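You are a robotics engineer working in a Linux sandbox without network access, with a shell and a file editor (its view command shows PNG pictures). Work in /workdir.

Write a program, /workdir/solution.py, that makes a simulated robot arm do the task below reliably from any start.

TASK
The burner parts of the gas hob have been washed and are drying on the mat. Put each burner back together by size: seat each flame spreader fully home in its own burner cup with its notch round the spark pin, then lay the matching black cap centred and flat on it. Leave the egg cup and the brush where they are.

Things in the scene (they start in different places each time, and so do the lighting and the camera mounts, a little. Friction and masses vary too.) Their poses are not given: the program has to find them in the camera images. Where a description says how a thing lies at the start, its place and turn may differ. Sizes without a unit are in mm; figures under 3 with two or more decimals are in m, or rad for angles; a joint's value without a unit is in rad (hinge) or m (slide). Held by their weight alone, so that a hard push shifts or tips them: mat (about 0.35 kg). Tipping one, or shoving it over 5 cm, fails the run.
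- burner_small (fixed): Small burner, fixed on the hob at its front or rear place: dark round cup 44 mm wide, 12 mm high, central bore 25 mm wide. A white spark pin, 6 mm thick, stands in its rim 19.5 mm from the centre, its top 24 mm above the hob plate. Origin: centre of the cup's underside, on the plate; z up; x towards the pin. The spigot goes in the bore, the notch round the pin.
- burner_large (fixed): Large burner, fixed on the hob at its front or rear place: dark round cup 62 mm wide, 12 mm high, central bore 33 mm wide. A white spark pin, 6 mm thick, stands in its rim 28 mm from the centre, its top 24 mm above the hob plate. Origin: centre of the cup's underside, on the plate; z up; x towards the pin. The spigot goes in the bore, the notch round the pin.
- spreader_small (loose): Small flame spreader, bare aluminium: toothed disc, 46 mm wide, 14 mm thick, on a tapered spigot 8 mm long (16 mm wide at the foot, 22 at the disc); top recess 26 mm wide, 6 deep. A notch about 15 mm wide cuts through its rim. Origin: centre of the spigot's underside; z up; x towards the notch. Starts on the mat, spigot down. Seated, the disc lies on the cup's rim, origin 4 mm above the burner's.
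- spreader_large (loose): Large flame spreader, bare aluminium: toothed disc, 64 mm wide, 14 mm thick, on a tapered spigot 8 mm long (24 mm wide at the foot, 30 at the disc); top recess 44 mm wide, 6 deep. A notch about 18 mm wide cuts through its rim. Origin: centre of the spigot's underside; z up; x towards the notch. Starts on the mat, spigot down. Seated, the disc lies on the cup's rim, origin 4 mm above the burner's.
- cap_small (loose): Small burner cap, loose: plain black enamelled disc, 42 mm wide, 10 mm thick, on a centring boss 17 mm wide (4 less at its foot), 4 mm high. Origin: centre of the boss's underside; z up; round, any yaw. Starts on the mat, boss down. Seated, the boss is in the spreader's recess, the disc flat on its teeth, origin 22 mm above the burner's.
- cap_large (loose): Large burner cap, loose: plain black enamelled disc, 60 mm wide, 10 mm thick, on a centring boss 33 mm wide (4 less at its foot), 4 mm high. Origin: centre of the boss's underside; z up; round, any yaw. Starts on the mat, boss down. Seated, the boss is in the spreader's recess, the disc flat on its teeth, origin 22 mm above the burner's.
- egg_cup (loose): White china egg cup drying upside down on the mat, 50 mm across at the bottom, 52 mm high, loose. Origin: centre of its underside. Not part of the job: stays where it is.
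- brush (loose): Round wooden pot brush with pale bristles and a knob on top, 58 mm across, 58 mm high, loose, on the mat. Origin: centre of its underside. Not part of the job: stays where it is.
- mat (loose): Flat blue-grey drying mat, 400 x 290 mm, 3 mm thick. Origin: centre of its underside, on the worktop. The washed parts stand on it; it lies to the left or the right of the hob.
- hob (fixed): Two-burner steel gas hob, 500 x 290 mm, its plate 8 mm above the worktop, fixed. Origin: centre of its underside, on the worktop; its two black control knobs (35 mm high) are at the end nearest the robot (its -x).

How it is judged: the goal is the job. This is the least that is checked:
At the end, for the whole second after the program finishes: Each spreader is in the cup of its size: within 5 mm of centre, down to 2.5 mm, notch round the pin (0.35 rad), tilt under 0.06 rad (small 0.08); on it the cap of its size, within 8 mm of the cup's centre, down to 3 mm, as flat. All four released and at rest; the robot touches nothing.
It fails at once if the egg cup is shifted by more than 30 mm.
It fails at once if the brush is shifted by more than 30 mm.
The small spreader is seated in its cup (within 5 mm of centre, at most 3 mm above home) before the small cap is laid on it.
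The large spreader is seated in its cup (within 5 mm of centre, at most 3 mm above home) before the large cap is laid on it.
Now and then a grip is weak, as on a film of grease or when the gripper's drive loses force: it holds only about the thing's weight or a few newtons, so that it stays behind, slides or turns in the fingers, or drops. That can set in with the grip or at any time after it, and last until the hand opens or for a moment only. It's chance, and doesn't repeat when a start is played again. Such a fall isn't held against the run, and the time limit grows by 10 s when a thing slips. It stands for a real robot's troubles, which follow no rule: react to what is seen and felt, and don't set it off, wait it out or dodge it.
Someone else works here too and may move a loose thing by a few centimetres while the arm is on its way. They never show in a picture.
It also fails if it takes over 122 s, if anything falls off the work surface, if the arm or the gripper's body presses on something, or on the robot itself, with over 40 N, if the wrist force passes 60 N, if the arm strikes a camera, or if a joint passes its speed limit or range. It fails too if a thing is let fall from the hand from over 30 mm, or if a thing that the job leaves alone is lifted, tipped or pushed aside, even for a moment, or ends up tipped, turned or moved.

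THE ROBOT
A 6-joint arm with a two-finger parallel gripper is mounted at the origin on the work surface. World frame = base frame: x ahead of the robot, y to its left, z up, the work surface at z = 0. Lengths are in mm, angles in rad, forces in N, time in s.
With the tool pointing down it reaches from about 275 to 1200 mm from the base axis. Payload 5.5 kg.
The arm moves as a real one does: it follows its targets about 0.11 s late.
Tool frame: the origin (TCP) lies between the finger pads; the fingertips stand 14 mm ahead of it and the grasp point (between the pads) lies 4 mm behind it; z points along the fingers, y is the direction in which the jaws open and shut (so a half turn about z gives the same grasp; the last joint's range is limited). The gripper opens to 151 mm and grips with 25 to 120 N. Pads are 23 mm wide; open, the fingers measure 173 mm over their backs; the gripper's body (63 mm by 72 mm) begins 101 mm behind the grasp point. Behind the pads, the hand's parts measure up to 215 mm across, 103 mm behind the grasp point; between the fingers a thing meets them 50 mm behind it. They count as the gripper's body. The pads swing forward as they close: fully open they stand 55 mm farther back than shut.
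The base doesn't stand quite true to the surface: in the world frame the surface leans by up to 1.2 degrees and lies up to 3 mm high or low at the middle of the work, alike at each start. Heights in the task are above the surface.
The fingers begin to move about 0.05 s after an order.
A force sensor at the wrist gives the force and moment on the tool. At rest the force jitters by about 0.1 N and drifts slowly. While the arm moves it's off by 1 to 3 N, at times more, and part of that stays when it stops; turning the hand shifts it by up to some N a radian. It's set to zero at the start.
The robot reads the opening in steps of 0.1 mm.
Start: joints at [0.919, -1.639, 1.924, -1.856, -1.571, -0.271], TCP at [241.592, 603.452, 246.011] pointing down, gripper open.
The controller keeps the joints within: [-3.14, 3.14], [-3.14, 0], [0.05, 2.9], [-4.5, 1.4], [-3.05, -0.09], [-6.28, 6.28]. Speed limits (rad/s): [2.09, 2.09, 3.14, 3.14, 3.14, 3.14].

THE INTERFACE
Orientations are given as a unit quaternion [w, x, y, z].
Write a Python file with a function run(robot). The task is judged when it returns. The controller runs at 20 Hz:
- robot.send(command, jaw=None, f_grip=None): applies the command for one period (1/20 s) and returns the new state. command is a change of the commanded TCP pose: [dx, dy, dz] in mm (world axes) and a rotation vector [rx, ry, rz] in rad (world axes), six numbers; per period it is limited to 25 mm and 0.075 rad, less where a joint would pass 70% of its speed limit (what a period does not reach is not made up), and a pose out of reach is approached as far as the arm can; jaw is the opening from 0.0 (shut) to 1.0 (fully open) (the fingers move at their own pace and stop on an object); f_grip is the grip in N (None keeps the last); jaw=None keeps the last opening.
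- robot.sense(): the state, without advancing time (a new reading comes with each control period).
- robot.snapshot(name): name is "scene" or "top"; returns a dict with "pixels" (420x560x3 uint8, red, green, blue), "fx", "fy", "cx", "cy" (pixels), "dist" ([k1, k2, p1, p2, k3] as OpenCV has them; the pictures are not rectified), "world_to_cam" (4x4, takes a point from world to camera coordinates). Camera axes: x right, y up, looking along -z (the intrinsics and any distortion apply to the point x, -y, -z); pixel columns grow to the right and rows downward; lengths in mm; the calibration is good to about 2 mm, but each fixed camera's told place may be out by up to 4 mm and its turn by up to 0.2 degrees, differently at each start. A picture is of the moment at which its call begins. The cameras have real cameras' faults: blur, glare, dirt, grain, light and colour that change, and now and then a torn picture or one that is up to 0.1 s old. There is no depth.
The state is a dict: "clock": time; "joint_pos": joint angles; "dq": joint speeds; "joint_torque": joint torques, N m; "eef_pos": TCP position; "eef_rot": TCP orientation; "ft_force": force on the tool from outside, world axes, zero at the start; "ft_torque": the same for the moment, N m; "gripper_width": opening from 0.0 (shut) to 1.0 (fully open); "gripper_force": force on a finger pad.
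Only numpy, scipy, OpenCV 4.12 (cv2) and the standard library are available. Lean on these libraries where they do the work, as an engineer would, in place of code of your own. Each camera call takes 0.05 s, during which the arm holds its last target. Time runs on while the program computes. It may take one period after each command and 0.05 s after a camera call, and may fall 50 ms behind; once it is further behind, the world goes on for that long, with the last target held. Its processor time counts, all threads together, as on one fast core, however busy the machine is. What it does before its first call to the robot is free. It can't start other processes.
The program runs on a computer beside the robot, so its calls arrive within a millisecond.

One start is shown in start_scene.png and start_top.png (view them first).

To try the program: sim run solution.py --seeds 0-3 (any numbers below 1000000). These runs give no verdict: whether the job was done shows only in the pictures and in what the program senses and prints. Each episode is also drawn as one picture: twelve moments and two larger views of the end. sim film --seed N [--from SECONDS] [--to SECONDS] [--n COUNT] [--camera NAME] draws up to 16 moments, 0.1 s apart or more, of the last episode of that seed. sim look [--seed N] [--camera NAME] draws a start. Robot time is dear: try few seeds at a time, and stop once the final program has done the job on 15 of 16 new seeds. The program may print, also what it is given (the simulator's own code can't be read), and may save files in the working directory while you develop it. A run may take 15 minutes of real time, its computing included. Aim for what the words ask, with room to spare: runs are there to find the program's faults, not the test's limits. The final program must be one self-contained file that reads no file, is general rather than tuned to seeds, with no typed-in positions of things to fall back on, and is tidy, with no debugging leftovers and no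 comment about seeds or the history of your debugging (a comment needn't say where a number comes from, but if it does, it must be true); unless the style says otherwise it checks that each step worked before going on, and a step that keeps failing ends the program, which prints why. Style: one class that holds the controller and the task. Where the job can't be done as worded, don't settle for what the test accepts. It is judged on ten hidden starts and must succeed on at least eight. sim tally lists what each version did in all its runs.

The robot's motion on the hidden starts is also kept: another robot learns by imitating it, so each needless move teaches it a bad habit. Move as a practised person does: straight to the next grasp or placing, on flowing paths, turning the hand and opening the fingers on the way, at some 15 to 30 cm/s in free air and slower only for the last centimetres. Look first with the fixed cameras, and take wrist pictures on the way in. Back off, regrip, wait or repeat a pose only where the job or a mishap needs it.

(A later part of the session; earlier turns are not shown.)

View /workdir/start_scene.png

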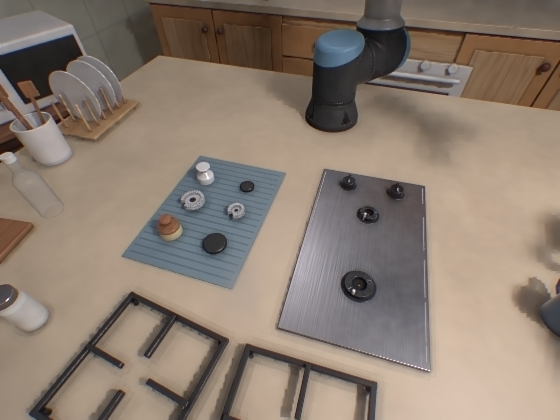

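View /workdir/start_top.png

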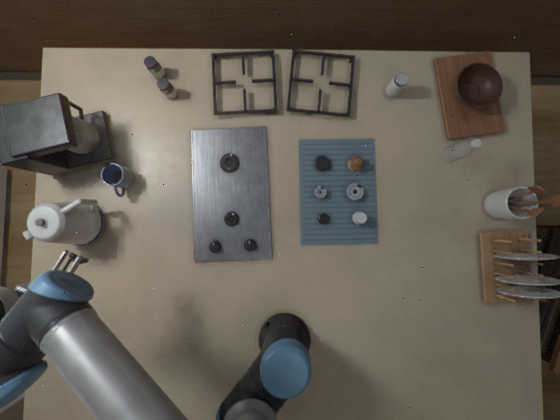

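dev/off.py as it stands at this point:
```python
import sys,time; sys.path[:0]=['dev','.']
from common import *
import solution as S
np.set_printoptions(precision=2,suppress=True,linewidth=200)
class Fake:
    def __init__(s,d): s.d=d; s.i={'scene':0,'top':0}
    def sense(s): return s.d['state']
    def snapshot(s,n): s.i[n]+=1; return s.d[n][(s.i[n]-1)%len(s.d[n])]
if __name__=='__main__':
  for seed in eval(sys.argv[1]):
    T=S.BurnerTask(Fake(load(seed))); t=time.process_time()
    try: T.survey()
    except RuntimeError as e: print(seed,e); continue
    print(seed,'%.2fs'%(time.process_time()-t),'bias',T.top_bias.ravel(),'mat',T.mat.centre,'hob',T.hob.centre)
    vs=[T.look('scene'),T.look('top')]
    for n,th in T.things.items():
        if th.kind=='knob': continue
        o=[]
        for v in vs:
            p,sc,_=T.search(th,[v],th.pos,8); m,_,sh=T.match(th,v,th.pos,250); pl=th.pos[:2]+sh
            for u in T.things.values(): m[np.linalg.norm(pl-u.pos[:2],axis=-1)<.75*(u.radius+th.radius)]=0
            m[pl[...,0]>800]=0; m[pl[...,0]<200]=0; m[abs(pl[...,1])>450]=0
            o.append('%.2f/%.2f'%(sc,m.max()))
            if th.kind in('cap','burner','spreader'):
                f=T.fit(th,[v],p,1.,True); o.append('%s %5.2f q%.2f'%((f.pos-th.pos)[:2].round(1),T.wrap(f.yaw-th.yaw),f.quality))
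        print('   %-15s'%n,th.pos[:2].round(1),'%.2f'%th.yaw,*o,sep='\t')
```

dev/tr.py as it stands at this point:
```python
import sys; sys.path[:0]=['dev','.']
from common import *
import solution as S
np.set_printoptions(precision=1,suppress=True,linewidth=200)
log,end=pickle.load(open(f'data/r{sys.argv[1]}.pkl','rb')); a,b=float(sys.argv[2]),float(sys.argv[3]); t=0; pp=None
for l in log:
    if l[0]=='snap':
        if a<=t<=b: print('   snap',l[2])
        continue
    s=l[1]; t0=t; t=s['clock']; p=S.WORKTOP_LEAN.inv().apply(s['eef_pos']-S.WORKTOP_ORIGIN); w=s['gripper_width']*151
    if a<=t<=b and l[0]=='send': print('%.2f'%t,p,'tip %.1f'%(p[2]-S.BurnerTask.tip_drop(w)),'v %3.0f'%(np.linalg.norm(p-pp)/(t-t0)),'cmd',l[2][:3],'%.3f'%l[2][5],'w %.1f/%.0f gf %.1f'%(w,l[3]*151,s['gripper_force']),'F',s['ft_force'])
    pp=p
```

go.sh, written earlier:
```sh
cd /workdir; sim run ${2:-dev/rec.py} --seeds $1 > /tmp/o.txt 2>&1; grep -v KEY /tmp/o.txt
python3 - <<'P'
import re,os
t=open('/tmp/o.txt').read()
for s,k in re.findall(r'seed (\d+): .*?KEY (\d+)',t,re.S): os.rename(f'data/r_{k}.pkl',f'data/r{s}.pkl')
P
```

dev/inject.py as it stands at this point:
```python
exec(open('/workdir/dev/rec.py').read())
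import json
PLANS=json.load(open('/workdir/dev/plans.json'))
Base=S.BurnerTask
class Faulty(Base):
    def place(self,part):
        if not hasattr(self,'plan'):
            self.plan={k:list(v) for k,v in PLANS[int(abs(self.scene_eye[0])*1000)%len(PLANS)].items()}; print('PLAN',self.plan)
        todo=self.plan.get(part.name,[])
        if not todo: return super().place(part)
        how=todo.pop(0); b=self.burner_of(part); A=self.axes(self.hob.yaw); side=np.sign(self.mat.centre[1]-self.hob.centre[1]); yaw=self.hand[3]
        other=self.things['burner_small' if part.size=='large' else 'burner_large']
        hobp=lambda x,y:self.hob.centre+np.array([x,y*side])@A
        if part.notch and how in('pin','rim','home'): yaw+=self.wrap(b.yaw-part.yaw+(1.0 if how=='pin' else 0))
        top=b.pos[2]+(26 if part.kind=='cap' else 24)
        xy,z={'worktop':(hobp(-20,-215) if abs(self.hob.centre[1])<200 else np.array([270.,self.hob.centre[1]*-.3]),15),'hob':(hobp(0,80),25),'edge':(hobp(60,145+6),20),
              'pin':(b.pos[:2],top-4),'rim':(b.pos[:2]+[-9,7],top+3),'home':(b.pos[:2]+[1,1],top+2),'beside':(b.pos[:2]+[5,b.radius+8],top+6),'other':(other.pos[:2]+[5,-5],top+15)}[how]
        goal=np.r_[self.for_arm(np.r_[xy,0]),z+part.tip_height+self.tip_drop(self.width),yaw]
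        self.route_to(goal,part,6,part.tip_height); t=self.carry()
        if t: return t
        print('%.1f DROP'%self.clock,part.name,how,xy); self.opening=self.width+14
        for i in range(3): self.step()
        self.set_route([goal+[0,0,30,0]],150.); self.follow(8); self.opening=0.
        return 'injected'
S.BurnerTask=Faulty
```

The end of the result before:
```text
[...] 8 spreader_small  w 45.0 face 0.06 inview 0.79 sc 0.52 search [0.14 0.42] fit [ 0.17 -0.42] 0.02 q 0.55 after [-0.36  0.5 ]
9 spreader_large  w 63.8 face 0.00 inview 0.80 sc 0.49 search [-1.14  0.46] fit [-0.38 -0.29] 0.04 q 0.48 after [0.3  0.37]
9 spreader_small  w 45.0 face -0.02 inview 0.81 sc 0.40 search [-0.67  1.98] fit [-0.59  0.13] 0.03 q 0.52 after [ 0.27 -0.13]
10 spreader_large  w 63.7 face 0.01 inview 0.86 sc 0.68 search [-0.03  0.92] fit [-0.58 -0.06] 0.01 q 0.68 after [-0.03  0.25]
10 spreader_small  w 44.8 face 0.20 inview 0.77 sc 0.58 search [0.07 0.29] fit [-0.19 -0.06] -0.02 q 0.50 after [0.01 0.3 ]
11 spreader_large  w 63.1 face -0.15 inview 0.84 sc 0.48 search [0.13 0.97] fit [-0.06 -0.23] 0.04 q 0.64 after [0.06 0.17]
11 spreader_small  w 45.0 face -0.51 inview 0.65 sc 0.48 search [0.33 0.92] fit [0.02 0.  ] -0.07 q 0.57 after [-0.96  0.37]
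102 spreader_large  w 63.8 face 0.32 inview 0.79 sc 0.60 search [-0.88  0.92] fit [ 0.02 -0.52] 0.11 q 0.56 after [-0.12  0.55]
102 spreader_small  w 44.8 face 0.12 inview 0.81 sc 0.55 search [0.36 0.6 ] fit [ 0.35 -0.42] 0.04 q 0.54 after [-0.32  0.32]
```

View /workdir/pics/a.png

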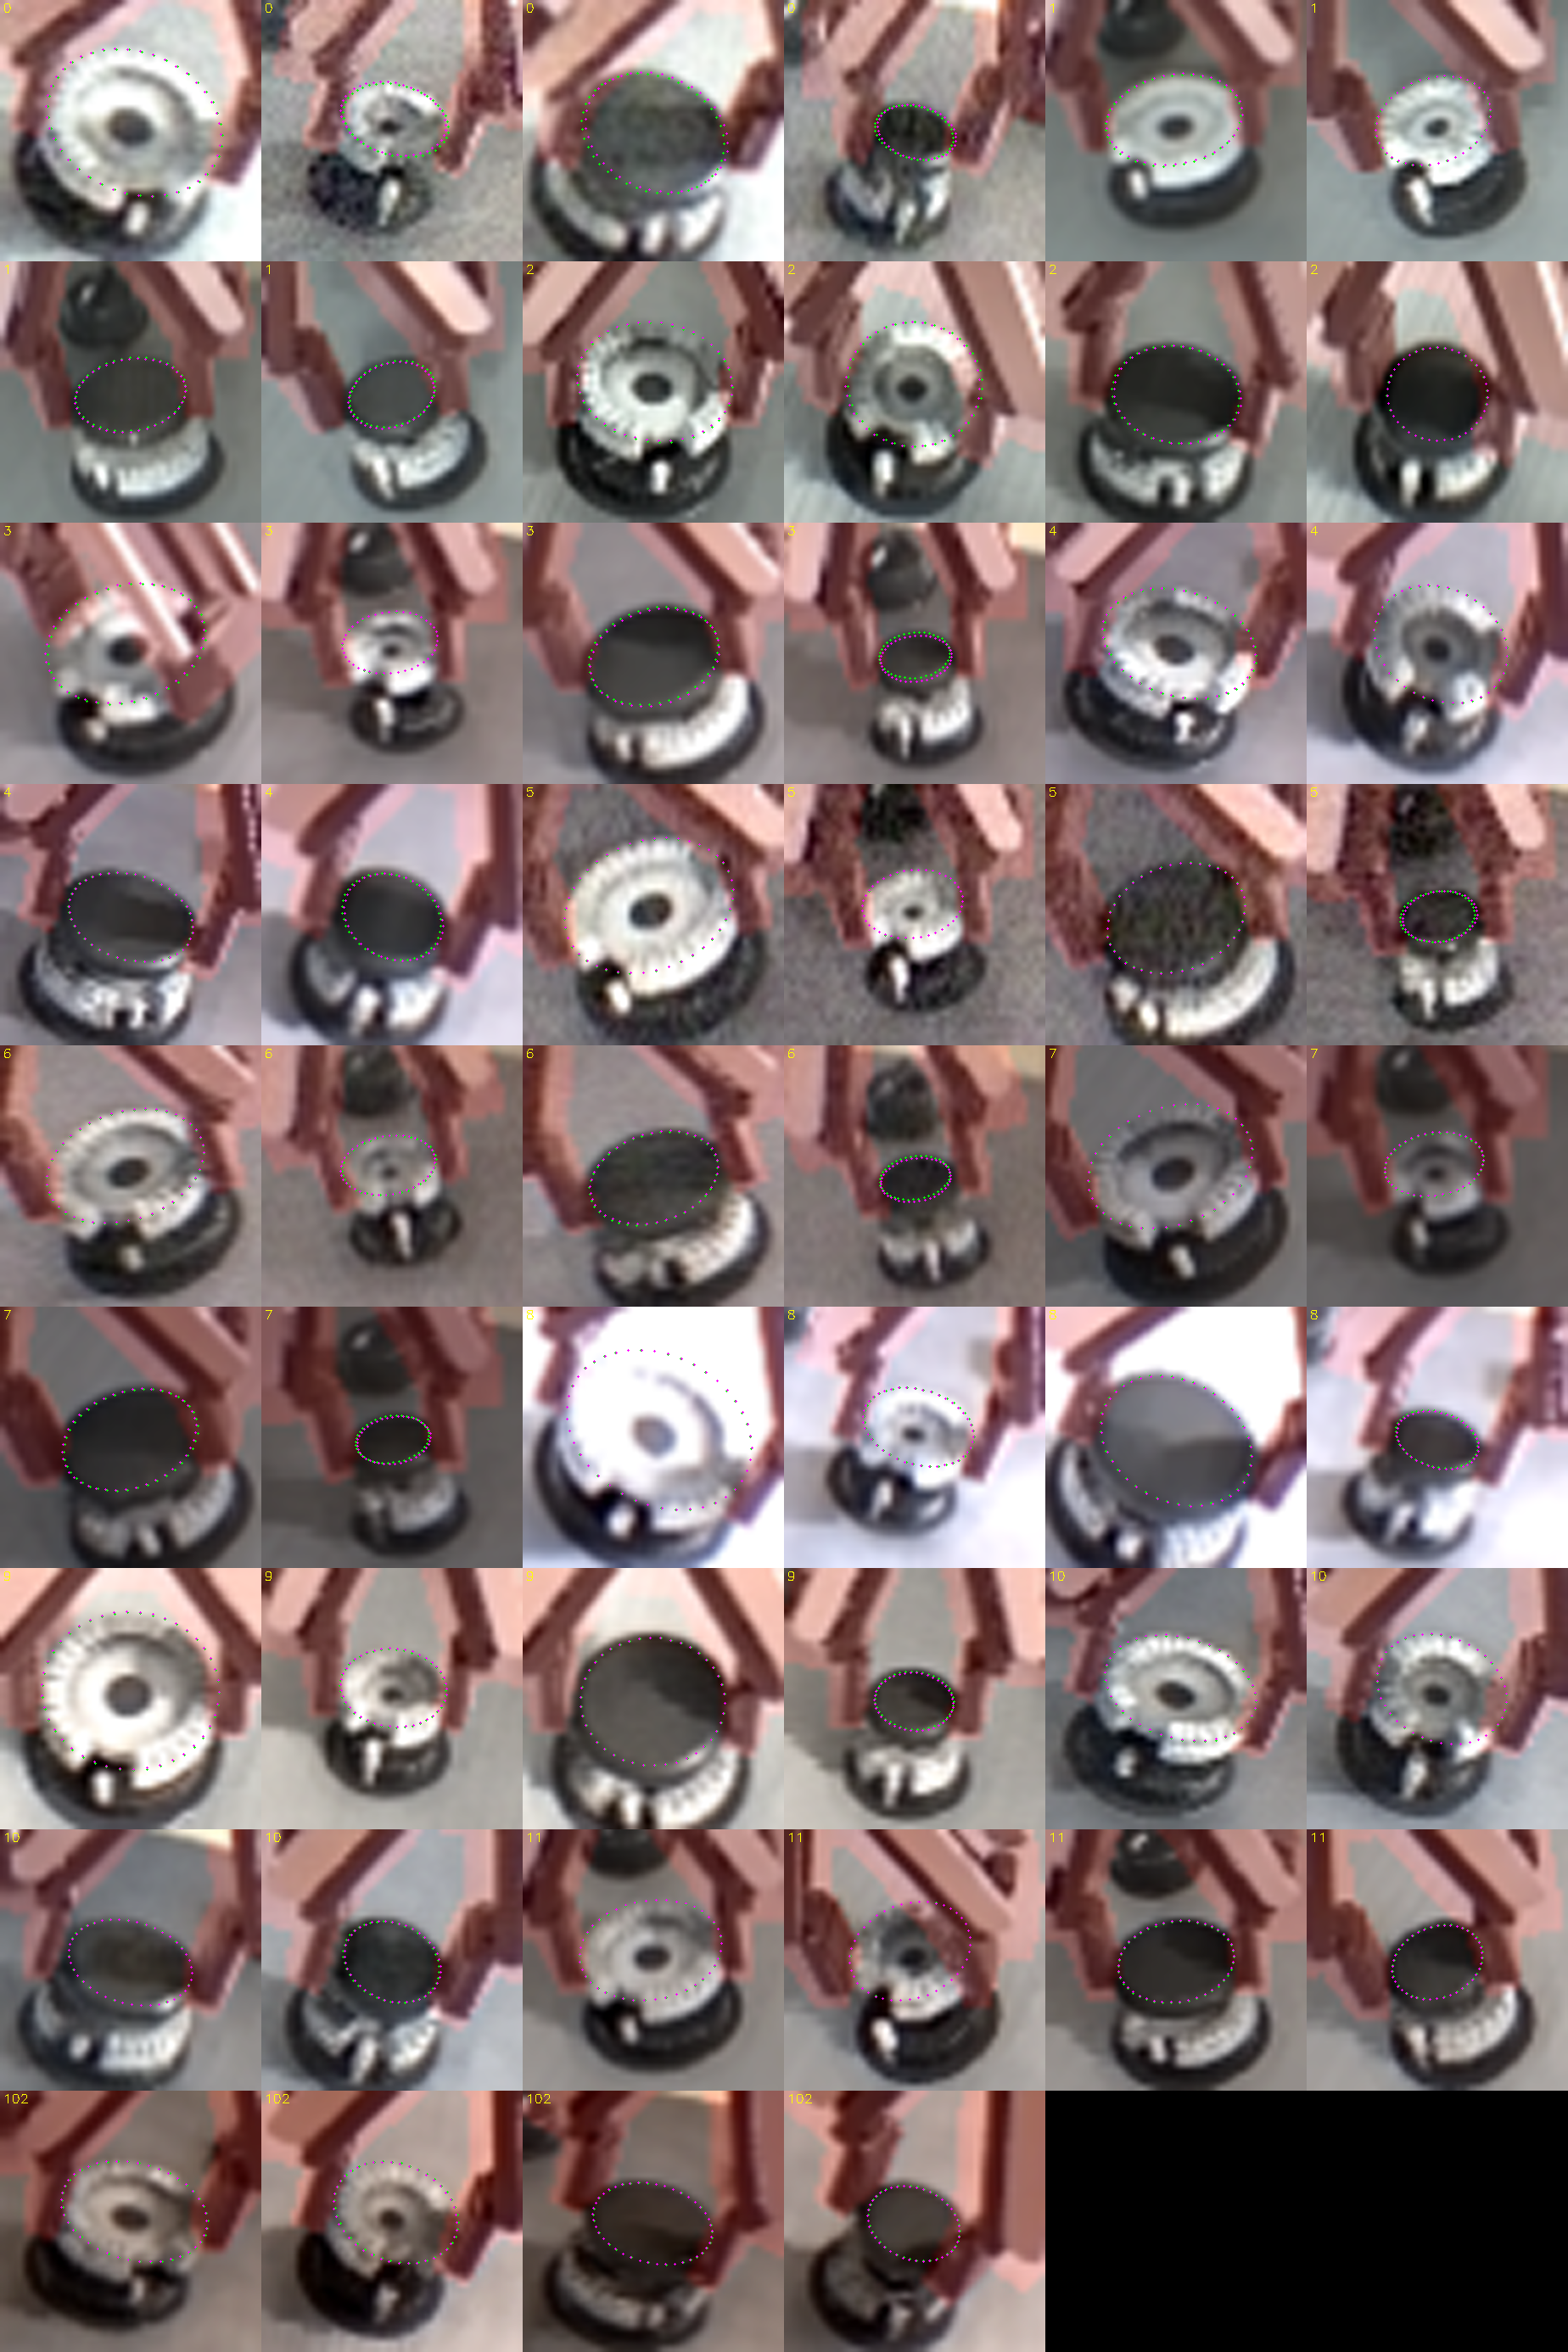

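```bash
cd /workdir; cat > dev/inject2.py <<'E'
exec(open('/workdir/dev/rec.py').read())
Base=S.BurnerTask
class Faulty(Base):
    blind=0
    def reach(self,part):
        if part.attempts==1:
            rng=np.random.default_rng(int(self.clock*100)); self.blind=int(part.size=='small' or part.kind=='cap')
            for t in [part]+[self.things['brush' if part.kind=='cap' else 'egg_cup']]:
                for _ in range(200):
                    a=rng.uniform(0,6.28); p=t.pos+np.r_[np.cos(a),np.sin(a),0]*rng.uniform(20,45)
                    if all(np.linalg.norm((o.pos-p)[:2])>o.radius+t.radius+12 for o in self.others(t)) and self.inset(self.mat,p[:2])>15: print('LIE',t.name,t.pos-p); t.pos=p; break
        return super().reach(part)
    def track(self,v):
        if self.blind: self.blind=0; return False
        return super().track(v)
    def place(self,part):
        if part.attempts==1 and part.name=='spreader large': part.yaw+=.55
        if part.attempts==1 and part.name=='cap small':
            self.opening=self.width+4; [self.step() for i in range(3)]; self.route_to(self.hand+[0,100,30,0],part,6,5); [self.step() for i in range(8)]; self.opening=0.; return self.carry()
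        return super().place(part)
S.BurnerTask=Faulty
E
bash dev/go.sh 106,112,126 dev/inject2.py | grep -v drawn
```

```text
seed 106: ran (35.88 s, 0.47 s of it while the program computed)
  peaks (forces smoothed over 0.04 s; joint_speed as a share of its limit): {'wrist_N': 9.8, 'joint_speed': 0.58}
  printed:
    LIE spreader large [17.48 20.24  0.  ]
    LIE egg_cup [-19.74  -5.19   0.  ]
       room 25.43.1 s: the spreader large has been moved by [17.9  20.48  0.  ] 0.73 hand [-100.13   72.38  113.82]
    3.1 s: the egg_cup has been moved by [-20.25  -5.1    0.  ] 0.81 hand [ 61.44 153.78 113.82]
       room 37.17.3 sight spreader large d [-1.36 -1.02] err [0.82 1.42] chi 0.2 yaw -0.43 tilt -0.00 q 0.72 0.72 view 0.56
    8.1 sight spreader large d [-1.23 -0.75] err [1.15 0.55] chi 0.1 yaw -0.02 tilt -0.01 q 0.70 0.70 view 0.73
       seat 1.08
    LIE spreader small [10.42 18.48  0.  ]
    LIE egg_cup [25.61 11.33  0.  ]
       room 9.9   score 0.69   home? spreader large [-1.02 -0.87  0.  ] 0.02 tilt [0. 0.] q 0.74
    11.3 s: the spreader small has been moved by [10.95 18.98  0.  ] 0.72 hand [-14.34 -33.95  68.84]
    11.3 s: the egg_cup has been moved by [26.8  11.34  0.  ] 0.77 hand [-11.56  93.12  68.84]
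       room 12.115.5 sight spreader small d [-1.49 -0.86] err [1.59 0.16] chi 0.1 yaw 0.00 tilt 0.02 q 0.59 0.59 view 0.71
       seat 0.03
    LIE cap large [-33.32  16.56   0.  ]
    LIE brush [  4.26 -29.16   0.  ]
       room 12.6   score 0.70   home? spreader small [-0.13 -0.15  0.  ] 0.03 tilt [0. 0.] q 0.61
    18.7 s: the cap large has been moved by [-32.    16.03   0.  ] 0.89 hand [ 36.14 -29.92  63.74]
    18.7 s: the brush has been moved by [  3.96 -29.     0.  ] 0.87 hand [-135.46   85.08   63.74]
       room 13.822.8 sight cap large d [-0.22 -0.15] err [-0.15  0.36] chi 0.0 yaw 0.00 tilt -0.05 q 0.66 0.68 view 0.61
       seat 0.28
    LIE cap small [ -3.95 -32.45   0.  ]
    LIE brush [ 40.8  -10.97   0.  ]
       room 39.8   score 0.74   home? cap large [ 0.33 -0.76  0.  ] 0.00 tilt [0. 0.] q 0.64
    26.1 s: the cap small has been moved by [ -2.8  -32.06   0.  ] 0.82 hand [ 0.27 22.11 70.81]
    26.1 s: the brush has been moved by [ 41.38 -11.29   0.  ] 0.86 hand [-52.63 122.18  70.81]
       room 32.428.2 s: cap small: it slipped
    28.7 recover near [595.5  101.5   54.1    3.67] found [594.26 102.76   3.  ] 0.80 q 0.68
       room 32.632.6 sight cap small d [1.32 1.9 ] err [-2.38 -0.78] chi 1.8 yaw 0.00 tilt -0.02 q 0.70 0.68 view 0.64
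       seat 0.04
       score 0.78   home? cap small [-0.23 -0.18  0.  ] 0.00 tilt [0. 0.] q 0.68
    Both burners are back together.
seed 112: ran (42.25 s, 0.6 s of it while the program computed)
  peaks (forces smoothed over 0.04 s; joint_speed as a share of its limit): {'wrist_N': 7.58, 'joint_speed': 0.41}
  printed:
    LIE spreader large [17.48 20.24  0.  ]
    LIE egg_cup [-19.74  -5.19   0.  ]
       room 39.84.0 s: the spreader large has been moved by [17.93 20.93  0.  ] 0.72 hand [-83.51 110.15 106.5 ]
    4.0 s: the egg_cup has been moved by [-20.43  -5.42   0.  ] 0.80 hand [-65.3    1.43 106.5 ]
       room 32.78.1 sight spreader large d [3.1  3.56] err [ 0.82 -4.81] chi 2.5 yaw -0.54 tilt -0.00 q 0.58 0.57 view 0.62
    9.0 sight spreader large d [3.35 3.32] err [-2.01 -4.52] chi 2.8 yaw -0.01 tilt -0.03 q 0.52 0.53 view 0.80
       seat 0.30
    LIE spreader small [ 13.66 -37.08   0.  ]
    LIE egg_cup [ -3.04 -41.4    0.  ]
       room 83.5   score 0.67   home? spreader large [0.07 0.48 0.  ] 0.02 tilt [0. 0.] q 0.55
    12.7 s: the egg_cup has been moved by [ -2.34 -41.53   0.  ] 0.77 hand [-287.81  -95.98   70.89]
       room 83.513.9 s: spreader small: the grip missed
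    14.6 recover near [ 371.09 -227.96    3.  ] found [ 342.53 -289.28    0.  ] 0.38 q 0.41
    15.7 locate [ 380.12 -264.24   11.85] 0.46 namespace(pos=array([ 380.12, -264.24,   11.85]), yaw=np.float64(-1.362085679485136), tilt=array([0.  , 0.05]), quality=np.float64(0.4825876118163037))
       home? spreader small [ -34.46 -546.61   -0.15] 1.79 tilt [0.   0.05] q 0.48
       room 88.720.6 sight spreader small d [-2.14 -1.07] err [1.71 1.13] chi 1.1 yaw 0.06 tilt -0.02 q 0.61 0.62 view 0.75
       seat 0.71
    LIE cap large [33.63 12.65  0.  ]
    LIE brush [11.59 18.44  0.  ]
       room 71.4   score 0.64   home? spreader small [-0.19  0.19  0.  ] 0.04 tilt [0. 0.] q 0.60
    23.6 s: the cap large has been moved by [34.7  12.85  0.  ] 0.89 hand [-40.28   2.62  64.49]
    23.6 s: the brush has been moved by [11.77 18.2   0.  ] 0.86 hand [-107.2   109.34   64.49]
       room 49.625.3 s: cap large: it slipped
    26.2 recover near [ 469.01 -125.33   27.74    3.01] found [ 472.4  -127.08    3.  ] 0.89 q 0.84
       room 48.729.9 sight cap large d [ 0.66 -0.2 ] err [-1.18 -0.03] chi 0.5 yaw 0.00 tilt 0.01 q 0.54 0.52 view 0.75
       seat 0.49
    LIE cap small [  0.09 -28.86   0.  ]
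    LIE brush [ 30.49 -14.07   0.  ]
       room 70.9   score 0.68   home? cap large [0.31 0.03 0.  ] 0.00 tilt [0. 0.] q 0.49
    32.5 s: the cap small has been moved by [  1.38 -28.87   0.  ] 0.86 hand [-2.69 40.51 65.29]
    32.5 s: the brush has been moved by [ 30.48 -13.89   0.  ] 0.86 hand [ 17.16 208.17  65.29]
       room 67.234.5 s: cap small: it slipped
    35.4 recover near [554.5  -26.56  47.54   3.01] found [559.4  -64.06   3.  ] 0.85 q 0.79
       room 66.839.0 sight cap small d [-0.23 -0.29] err [-0.22  0.16] chi 0.0 yaw 0.00 tilt 0.01 q 0.72 0.73 view 0.69
       seat 0.21
       score 0.65   home? cap small [-1.11  0.21  0.  ] 0.00 tilt [0. 0.] q 0.58
    Both burners are back together.
seed 126: ran (42.2 s, 0.2 s of it while the program computed)
  peaks (forces smoothed over 0.04 s; joint_speed as a share of its limit): {'wrist_N': 17.89, 'joint_speed': 0.56}
  printed:
    LIE spreader large [17.48 20.24  0.  ]
    LIE egg_cup [-19.74  -5.19   0.  ]
       room 63.53.6 s: the spreader large has been moved by [17.73 20.97  0.  ] 0.62 hand [-40.48 108.58 106.26]
    3.6 s: the egg_cup has been moved by [-19.84  -5.04   0.  ] 0.75 hand [-40.13 -68.79 106.26]
       room 36.18.2 sight spreader large d [0.29 2.64] err [-1.79  2.2 ] chi 0.5 yaw -0.58 tilt 0.00 q 0.54 0.53 view 0.67
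    9.2 sight spreader large d [0.37 2.05] err [-0.23  2.11] chi 0.6 yaw 0.00 tilt 0.03 q 0.51 0.51 view 0.81
       seat 0.40
    LIE spreader small [-15.35  32.26   0.  ]
    LIE egg_cup [-13.88 -22.51   0.  ]
       room 11.9   score 0.49   home? spreader large [0.02 0.1  0.  ] 0.00 tilt [0. 0.] q 0.39
    12.1 s: the spreader small has been moved by [-1.04 28.58  0.  ] 0.44 hand [  3.55 -19.5   68.25]
    12.1 s: the egg_cup has been moved by [-13.3 -20.9   0. ] 0.60 hand [154.1   -1.85  68.25]
       room 31.215.8 s: spreader small: it bumped into something
    18.4 recover near [489.61 174.89  28.21  -3.27] found [499.28 176.71   8.  ] 0.58 q 0.65
       room 29.122.4 sight spreader small d [-0.75  0.75] err [-1.02  0.55] chi 0.5 yaw -0.02 tilt 0.06 q 0.59 0.60 view 0.76
       seat 0.12
    LIE cap large [-10.15  25.46   0.  ]
    LIE brush [-23.6   19.68   0.  ]
       room 34.1   score 0.54   home? spreader small [-0.47 -0.08  0.  ] 0.01 tilt [0. 0.] q 0.49
    25.6 s: the cap large has been moved by [-7.67 23.92  0.  ] 0.80 hand [ -0.31 -11.89  64.38]
       room 18.028.9 sight cap large d [-0.84  0.13] err [-0.29 -0.02] chi 0.0 yaw 0.00 tilt -0.04 q 0.77 0.80 view 0.80
       seat 0.36
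    LIE cap small [-27.32  34.84   0.  ]
    LIE brush [-3.69 23.76  0.  ]
       room 22.4   score 0.64   home? cap large [-0.5   0.06  0.  ] 0.00 tilt [0. 0.] q 0.67
    32.1 s: the cap small has been moved by [-26.26  36.57   0.  ] 0.88 hand [ 26.49 -33.47  66.95]
       room 43.234.4 s: cap small: it slipped
    35.2 s: the brush has been moved by [-27.9   43.68   0.  ] 0.83 hand [ 67.55 169.09  82.73]
    35.2 recover near [569.16 -95.28  47.57  -0.33] found [ 571.95 -128.29    3.  ] 0.83 q 0.73
       room 23.239.0 sight cap small d [ 0.04 -0.06] err [0.51 0.05] chi 0.1 yaw 0.00 tilt 0.00 q 0.75 0.75 view 0.69
       seat 0.36
       score 0.80   home? cap small [-0.01  0.2   0.  ] 0.00 tilt [0. 0.] q 0.73
    Both burners are back together.
3 run
```

```bash
cd /workdir; cat > dev/late.py <<'E'
from off import *
def views(seed):
    log,end=pickle.load(open(f'data/r{seed}.pkl','rb')); sn=[l[1] for l in log if l[0]=='snap']
    F=Fake(dict(state=log[0][1],scene=sn[:3],top=sn[3:6])); T=S.BurnerTask(F); T.survey(); n=0
    for l in log:
        if l[0]=='snap':
            n+=1
            if n>6 and l[2]=='scene': F.d['scene']=[l[1]]; yield T,T.look(),l[1]
        else: T.state=l[1]; T.hand=T.read_pose(T.hand[3]); T.recent.append(T.hand)
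if __name__=='__main__':
  rows=[]
  for seed,a,b in ((112,11.5,13),(126,11,13.2)):
    for T,v,raw in views(seed):
        if a<T.clock<b:
            th=T.things['spreader_small']; m,iv,sh=T.match(th,v,th.pos,70); print(seed,T.clock,T.search(th,[v],th.pos,70),T.search(th,[v],th.pos,4),th.pos)
            im=raw['pixels'][...,::-1].copy(); im[v.clear==0,2]=255; o=T.overhead(v,im,th.pos[:2]-71,(355,355),th.pos[2]+th.middle,.4)
            f=lambda x:cv2.cvtColor(cv2.resize(np.clip(x*255,0,255).astype(np.uint8),(355,355)),cv2.COLOR_GRAY2BGR)
            rows.append(np.vstack([o,f(m*1.5),f(iv)]))
  cv2.imwrite('pics/a.png',np.hstack(rows))
E
python3 dev/late.py; python3 dev/tr.py 126 13 16 | cut -c1-130 | awk 'NR%3==0'
```

View /workdir/pics/a.png

```text
112 12.125 (array([ 372.74, -274.03,    3.  ]), np.float32(0.34085277), np.float32(1.0)) (array([ 382.51, -262.31,    3.  ]), np.float32(0.2680992), np.float32(0.99999994)) [ 384.74 -265.04    3.  ]
112 12.675 (array([ 372.5 , -274.75,    3.  ]), np.float32(0.36994976), np.float32(0.73974335)) (array([ 382.22, -262.43,    3.  ]), np.float32(0.34645042), np.float32(0.7397435)) [ 384.74 -265.04    3.  ]
126 11.5 (array([548.14, -40.55,   3.  ]), np.float32(0.76253176), np.float32(0.9992769)) (array([548.14, -40.55,   3.  ]), np.float32(0.762532), np.float32(0.9992766)) [548.39 -40.96   3.  ]
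126 12.1 (array([562.6 , -44.46,   3.  ]), np.float32(0.43023443), np.float32(0.114958145)) (array([552.39, -36.96,   3.  ]), np.float32(0.2925561), np.float32(0.11495801)) [548.39 -40.96   3.  ]
126 12.75 (array([548.95, -39.63,   3.  ]), np.float32(0.4021462), np.float32(0.29616645)) (array([548.95, -39.63,   3.  ]), np.float32(0.4021462), np.float32(0.29616654)) [548.39 -40.96   3.  ]
13.10 [561.4 -47.4  35.9] tip 30.2 v 104 cmd [ 0.   0.  -3.3] 0.000 w 70.0/70 gf 0.0 F [-0.6  0.9  0.6]
13.25 [561.3 -47.4  26.1] tip 20.4 v  47 cmd [ 0.   0.  -0.7] 0.000 w 70.0/70 gf 0.0 F [-0.1  0.3 -0.8]
13.40 [561.4 -47.4  23.3] tip 16.2 v   8 cmd [0. 0. 0.] 0.000 w 63.7/0 gf 0.0 F [-0.8  0.2  0.2]
13.55 [561.8 -47.5  23.4] tip 12.7 v   8 cmd [0. 0. 0.] 0.000 w 44.6/0 gf 25.0 F [-1.2  0.7  4.6]
13.70 [561.7 -47.5  23.5] tip 12.8 v   1 cmd [-0.  -0.   0.7] 0.000 w 44.5/0 gf 25.4 F [-0.   0.3  1.6]
13.85 [561.1 -46.7  26.6] tip 15.9 v  42 cmd [-0.9  2.3  4.5] -0.017 w 44.5/0 gf 25.7 F [ 0.4 -0.5 -1.4]
14.00 [558.2 -38.   38.6] tip 27.9 v 133 cmd [-2.9  8.2  4.1] -0.057 w 44.5/0 gf 25.7 F [ 0.3 -0.9  0.6]
14.15 [550.4 -14.6  50.1] tip 39.4 v 200 cmd [-3.4  9.8  2.1] -0.067 w 44.5/0 gf 25.7 F [-2.3 -0.3 -1.9]
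14.30 [540.3  14.5  56.4] tip 45.7 v 211 cmd [-3.4  9.8  1.5] -0.067 w 44.5/0 gf 25.7 F [-1.4 -0.9 -0.7]
14.45 [530.   44.1  60.6] tip 49.9 v 210 cmd [-3.4  9.8  1.2] -0.067 w 44.5/0 gf 25.7 F [-0.7 -0.8  0.3]
14.60 [519.8  73.6  63.7] tip 53.0 v 209 cmd [-3.4  9.8  0.9] -0.067 w 44.5/0 gf 25.7 F [-1.1 -0.1  0.7]
14.75 [509.5 103.1  66. ] tip 55.3 v 209 cmd [-3.4  9.8  0.7] -0.067 w 44.5/0 gf 25.7 F [-0.4 -1.   1.6]
14.90 [499.3 132.7  67.6] tip 56.9 v 209 cmd [-3.4  9.8  0.4] -0.067 w 44.5/0 gf 25.7 F [ 1.4  1.1 -1. ]
15.05 [489.2 162.2  68.4] tip 57.7 v 208 cmd [-3.4  9.8  0.1] -0.067 w 44.5/0 gf 25.7 F [ 0.8  0.1 -1.2]
15.20 [478.9 191.7  68.2] tip 57.5 v 208 cmd [-3.4  9.9 -0.2] -0.067 w 44.5/0 gf 25.7 F [-0.9  0.3 -0.4]
15.35 [468.7 221.2  67.1] tip 56.4 v 207 cmd [-3.2  9.3 -0.8] -0.063 w 44.5/0 gf 25.7 F [-1.2  0.  -0.7]
15.50 [459.7 247.2  63.6] tip 52.9 v 165 cmd [-1.4  4.2 -3. ] -0.028 w 44.5/0 gf 25.7 F [-2.8  2.5  0.6]
15.65 [455.2 259.7  55.6] tip 44.9 v  76 cmd [-0.   0.2 -1.6] -0.001 w 44.5/0 gf 25.7 F [-0.6  1.3 -1. ]
15.80 [454.6 261.6  51.9] tip 41.2 v   6 cmd [-0.1 -0.5 13.4] 0.003 w 44.5/0 gf 25.8 F [ 1.6  0.5 -1.5]
15.95 [454.7 261.5  62.6] tip 51.9 v  48 cmd [0. 0. 0.] 0.000 w 44.5/0 gf 25.8 F [-0.3  0.6  0.8]
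```

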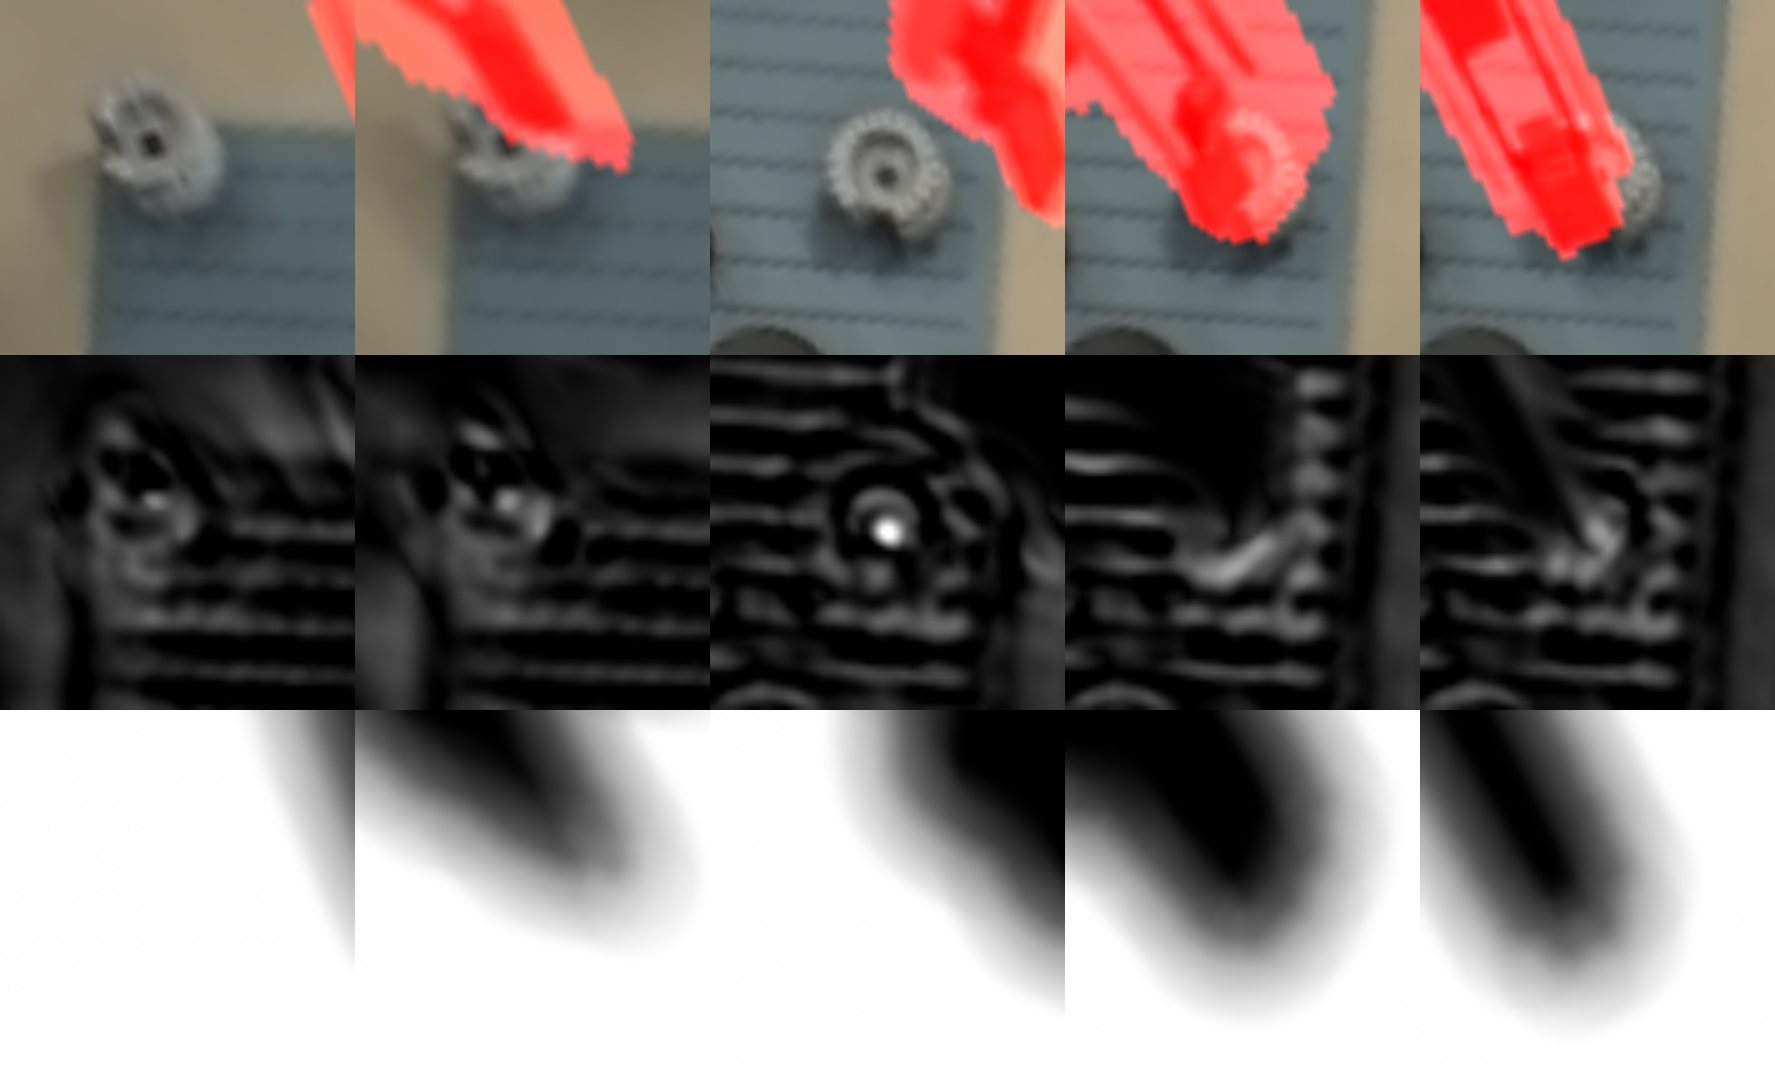

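```bash
cd /workdir; ls data | tr '\n' ' '; cat > dev/hole.py <<'E'
from late import *
from multiprocessing import Pool
import io,contextlib
seeds=list(range(12))+list(range(100,130))
def job(hole):
    base=S.BurnerTask.model
    class B(S.BurnerTask):
        @staticmethod
        def model(k,s=''):
            t=base(k,s)
            if k=='spreader': t.shades[2,0]=hole
            return t
    R=[];p112=None
    for seed in seeds:
        T=B(Fake(load(seed))); T.survey()
        if seed==112: p112=T.things['spreader_small'].pos
        for v in (T.look('scene'),T.look('top')):
            for n in ('spreader_large','spreader_small'):
                th=T.things[n]; sc=T.search(th,[v],th.pos,4)[1]; m,_,sh=T.match(th,v,th.pos,130); pl=th.pos[:2]+sh
                m[np.linalg.norm(sh,axis=-1)<8]=0
                for u in T.others(th): m[np.linalg.norm(pl-u.pos[:2],axis=-1)<.6*(u.radius+th.radius)]=0
                R.append((sc,m.max()))
    R=np.array(R).reshape(len(seeds),2,2,2)
    return 'hole %.1f 112:%s\n'%(hole,p112)+'\n'.join('   %s %s true min %.2f med %.2f | false max %.2f med %.2f | margin min %.2f'%(c,n,R[:,i,j,0].min(),np.median(R[:,i,j,0]),R[:,i,j,1].max(),np.median(R[:,i,j,1]),(R[:,i,j,0]-R[:,i,j,1]).min()) for i,c in enumerate(('scene','top')) for j,n in enumerate('LS'))
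for r in Pool(4).map(job,[-.7,-1.5,-2.5,-4]): print(r)
E
OMP_NUM_THREADS=1 python3 dev/hole.py
```

```bash
cd /workdir; cat > dev/occl.py <<'E'
from off import *
for seed in list(range(3,12)):
    log,end=pickle.load(open(f'data/r{seed}.pkl','rb')); sn=[l[1] for l in log if l[0]=='snap']
    F=Fake(dict(state=log[0][1],scene=sn[:3],top=sn[3:6])); T=S.BurnerTask(F); T.survey(); st=[l for l in log if l[0]=='send']
    H=[]
    for l in st: T.state=l[1]; T.hand=T.read_pose(T.hand[3]); H.append(T.hand)
    gi=[i for i in range(1,len(st)) if st[i][3]==0 and st[i-1][3]>0][:2]
    for g,part in zip(gi,T.parts):
        o=[]
        for d in (170,130,110,90,75,55):
            i=next(k for k in range(max(g-40,2),g) if np.linalg.norm((H[k]-H[g])[:3])<d)
            T.state=st[i][1]; T.recent.extend(H[i-2:i+1]); o.append(T.search(part,[T.look()],part.pos,4)[2])
        e=T.scene_eye-part.pos; print(seed,part.size,'rel %.2f'%T.wrap(H[g][3]-np.arctan2(e[1],e[0]),np.pi),np.array(o))
E
OMP_NUM_THREADS=1 python3 dev/occl.py
```

```text
fits.pkl probe.pkl r0.pkl r1.pkl r10.pkl r100.pkl r102.pkl r103.pkl r106.pkl r11.pkl r112.pkl r126.pkl r2.pkl r3.pkl r4.pkl r5.pkl r6.pkl r7.pkl r8.pkl r9.pkl r_146962.pkl s0.pkl s1.pkl s10.pkl s100.pkl s101.pkl s102.pkl s103.pkl s104.pkl s105.pkl s106.pkl s107.pkl s108.pkl s109.pkl s11.pkl s110.pkl s111.pkl s112.pkl s113.pkl s114.pkl s115.pkl s116.pkl s117.pkl s118.pkl s119.pkl s120.pkl s121.pkl s122.pkl s123.pkl s124.pkl s125.pkl s126.pkl s127.pkl s128.pkl s129.pkl s2.pkl s3.pkl s4.pkl s5.pkl s6.pkl s7.pkl s8.pkl s9.pkl hole -0.7 112:[ 384.8  -264.99    3.  ]
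   scene L true min 0.56 med 0.74 | false max 0.35 med 0.28 | margin min 0.28
   scene S true min 0.40 med 0.71 | false max 0.43 med 0.33 | margin min 0.06
   top L true min 0.66 med 0.72 | false max 0.49 med 0.33 | margin min 0.21
   top S true min 0.52 med 0.66 | false max 0.47 med 0.35 | margin min 0.18
hole -1.5 112:[ 371.9  -274.87    3.  ]
   scene L true min 0.62 med 0.77 | false max 0.41 med 0.34 | margin min 0.31
   scene S true min 0.44 med 0.73 | false max 0.47 med 0.35 | margin min 0.03
   top L true min 0.70 med 0.75 | false max 0.46 med 0.39 | margin min 0.28
   top S true min 0.57 med 0.69 | false max 0.53 med 0.40 | margin min 0.12
hole -2.5 112:[ 371.9  -274.87    3.  ]
   scene L true min 0.68 med 0.79 | false max 0.50 med 0.42 | margin min 0.25
   scene S true min 0.52 med 0.75 | false max 0.51 med 0.40 | margin min 0.10
   top L true min 0.73 med 0.78 | false max 0.54 med 0.44 | margin min 0.24
   top S true min 0.61 med 0.71 | false max 0.59 med 0.45 | margin min 0.07
hole -4.0 112:[ 372.31 -274.17    3.  ]
   scene L true min 0.74 med 0.81 | false max 0.58 med 0.48 | margin min 0.19
   scene S true min 0.60 med 0.77 | false max 0.56 med 0.47 | margin min 0.17
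   top L true min 0.76 med 0.81 | false max 0.61 med 0.50 | margin min 0.21
   top S true min 0.65 med 0.73 | false max 0.63 med 0.51 | margin min 0.03
```

```text
3 large rel 1.31 [1.   1.   1.   0.97 0.62 0.33]
3 small rel -0.73 [1.   1.   0.89 0.7  0.64 0.6 ]
4 large rel -0.71 [1. 1. 1. 1. 1. 1.]
4 small rel -0.01 [1.   1.   0.92 0.79 0.82 1.  ]
5 large rel 0.44 [1.   1.   1.   1.   0.97 0.91]
5 small rel 0.75 [1.   1.   1.   0.99 0.99 0.97]
6 large rel -1.51 [1.   1.   1.   1.   0.88 0.54]
6 small rel -0.41 [1.   1.   1.   0.9  0.72 0.75]
7 large rel -1.40 [1.   1.   1.   0.97 0.85 0.48]
7 small rel 0.28 [1.   1.   1.   0.86 0.85 1.  ]
8 large rel 0.77 [1.   1.   1.   0.91 0.74 0.75]
8 small rel 0.93 [1.   1.   0.86 0.45 0.26 0.47]
9 large rel -0.73 [1. 1. 1. 1. 1. 1.]
9 small rel -0.97 [0.08 0.28 0.46 0.68 0.88 0.83]
10 large rel 0.18 [1.   1.   1.   0.91 0.84 0.91]
10 small rel 0.27 [1.   1.   1.   0.86 0.77 0.78]
11 large rel 0.70 [1.   1.   1.   1.   0.99 0.88]
11 small rel 0.45 [1. 1. 1. 1. 1. 1.]
```

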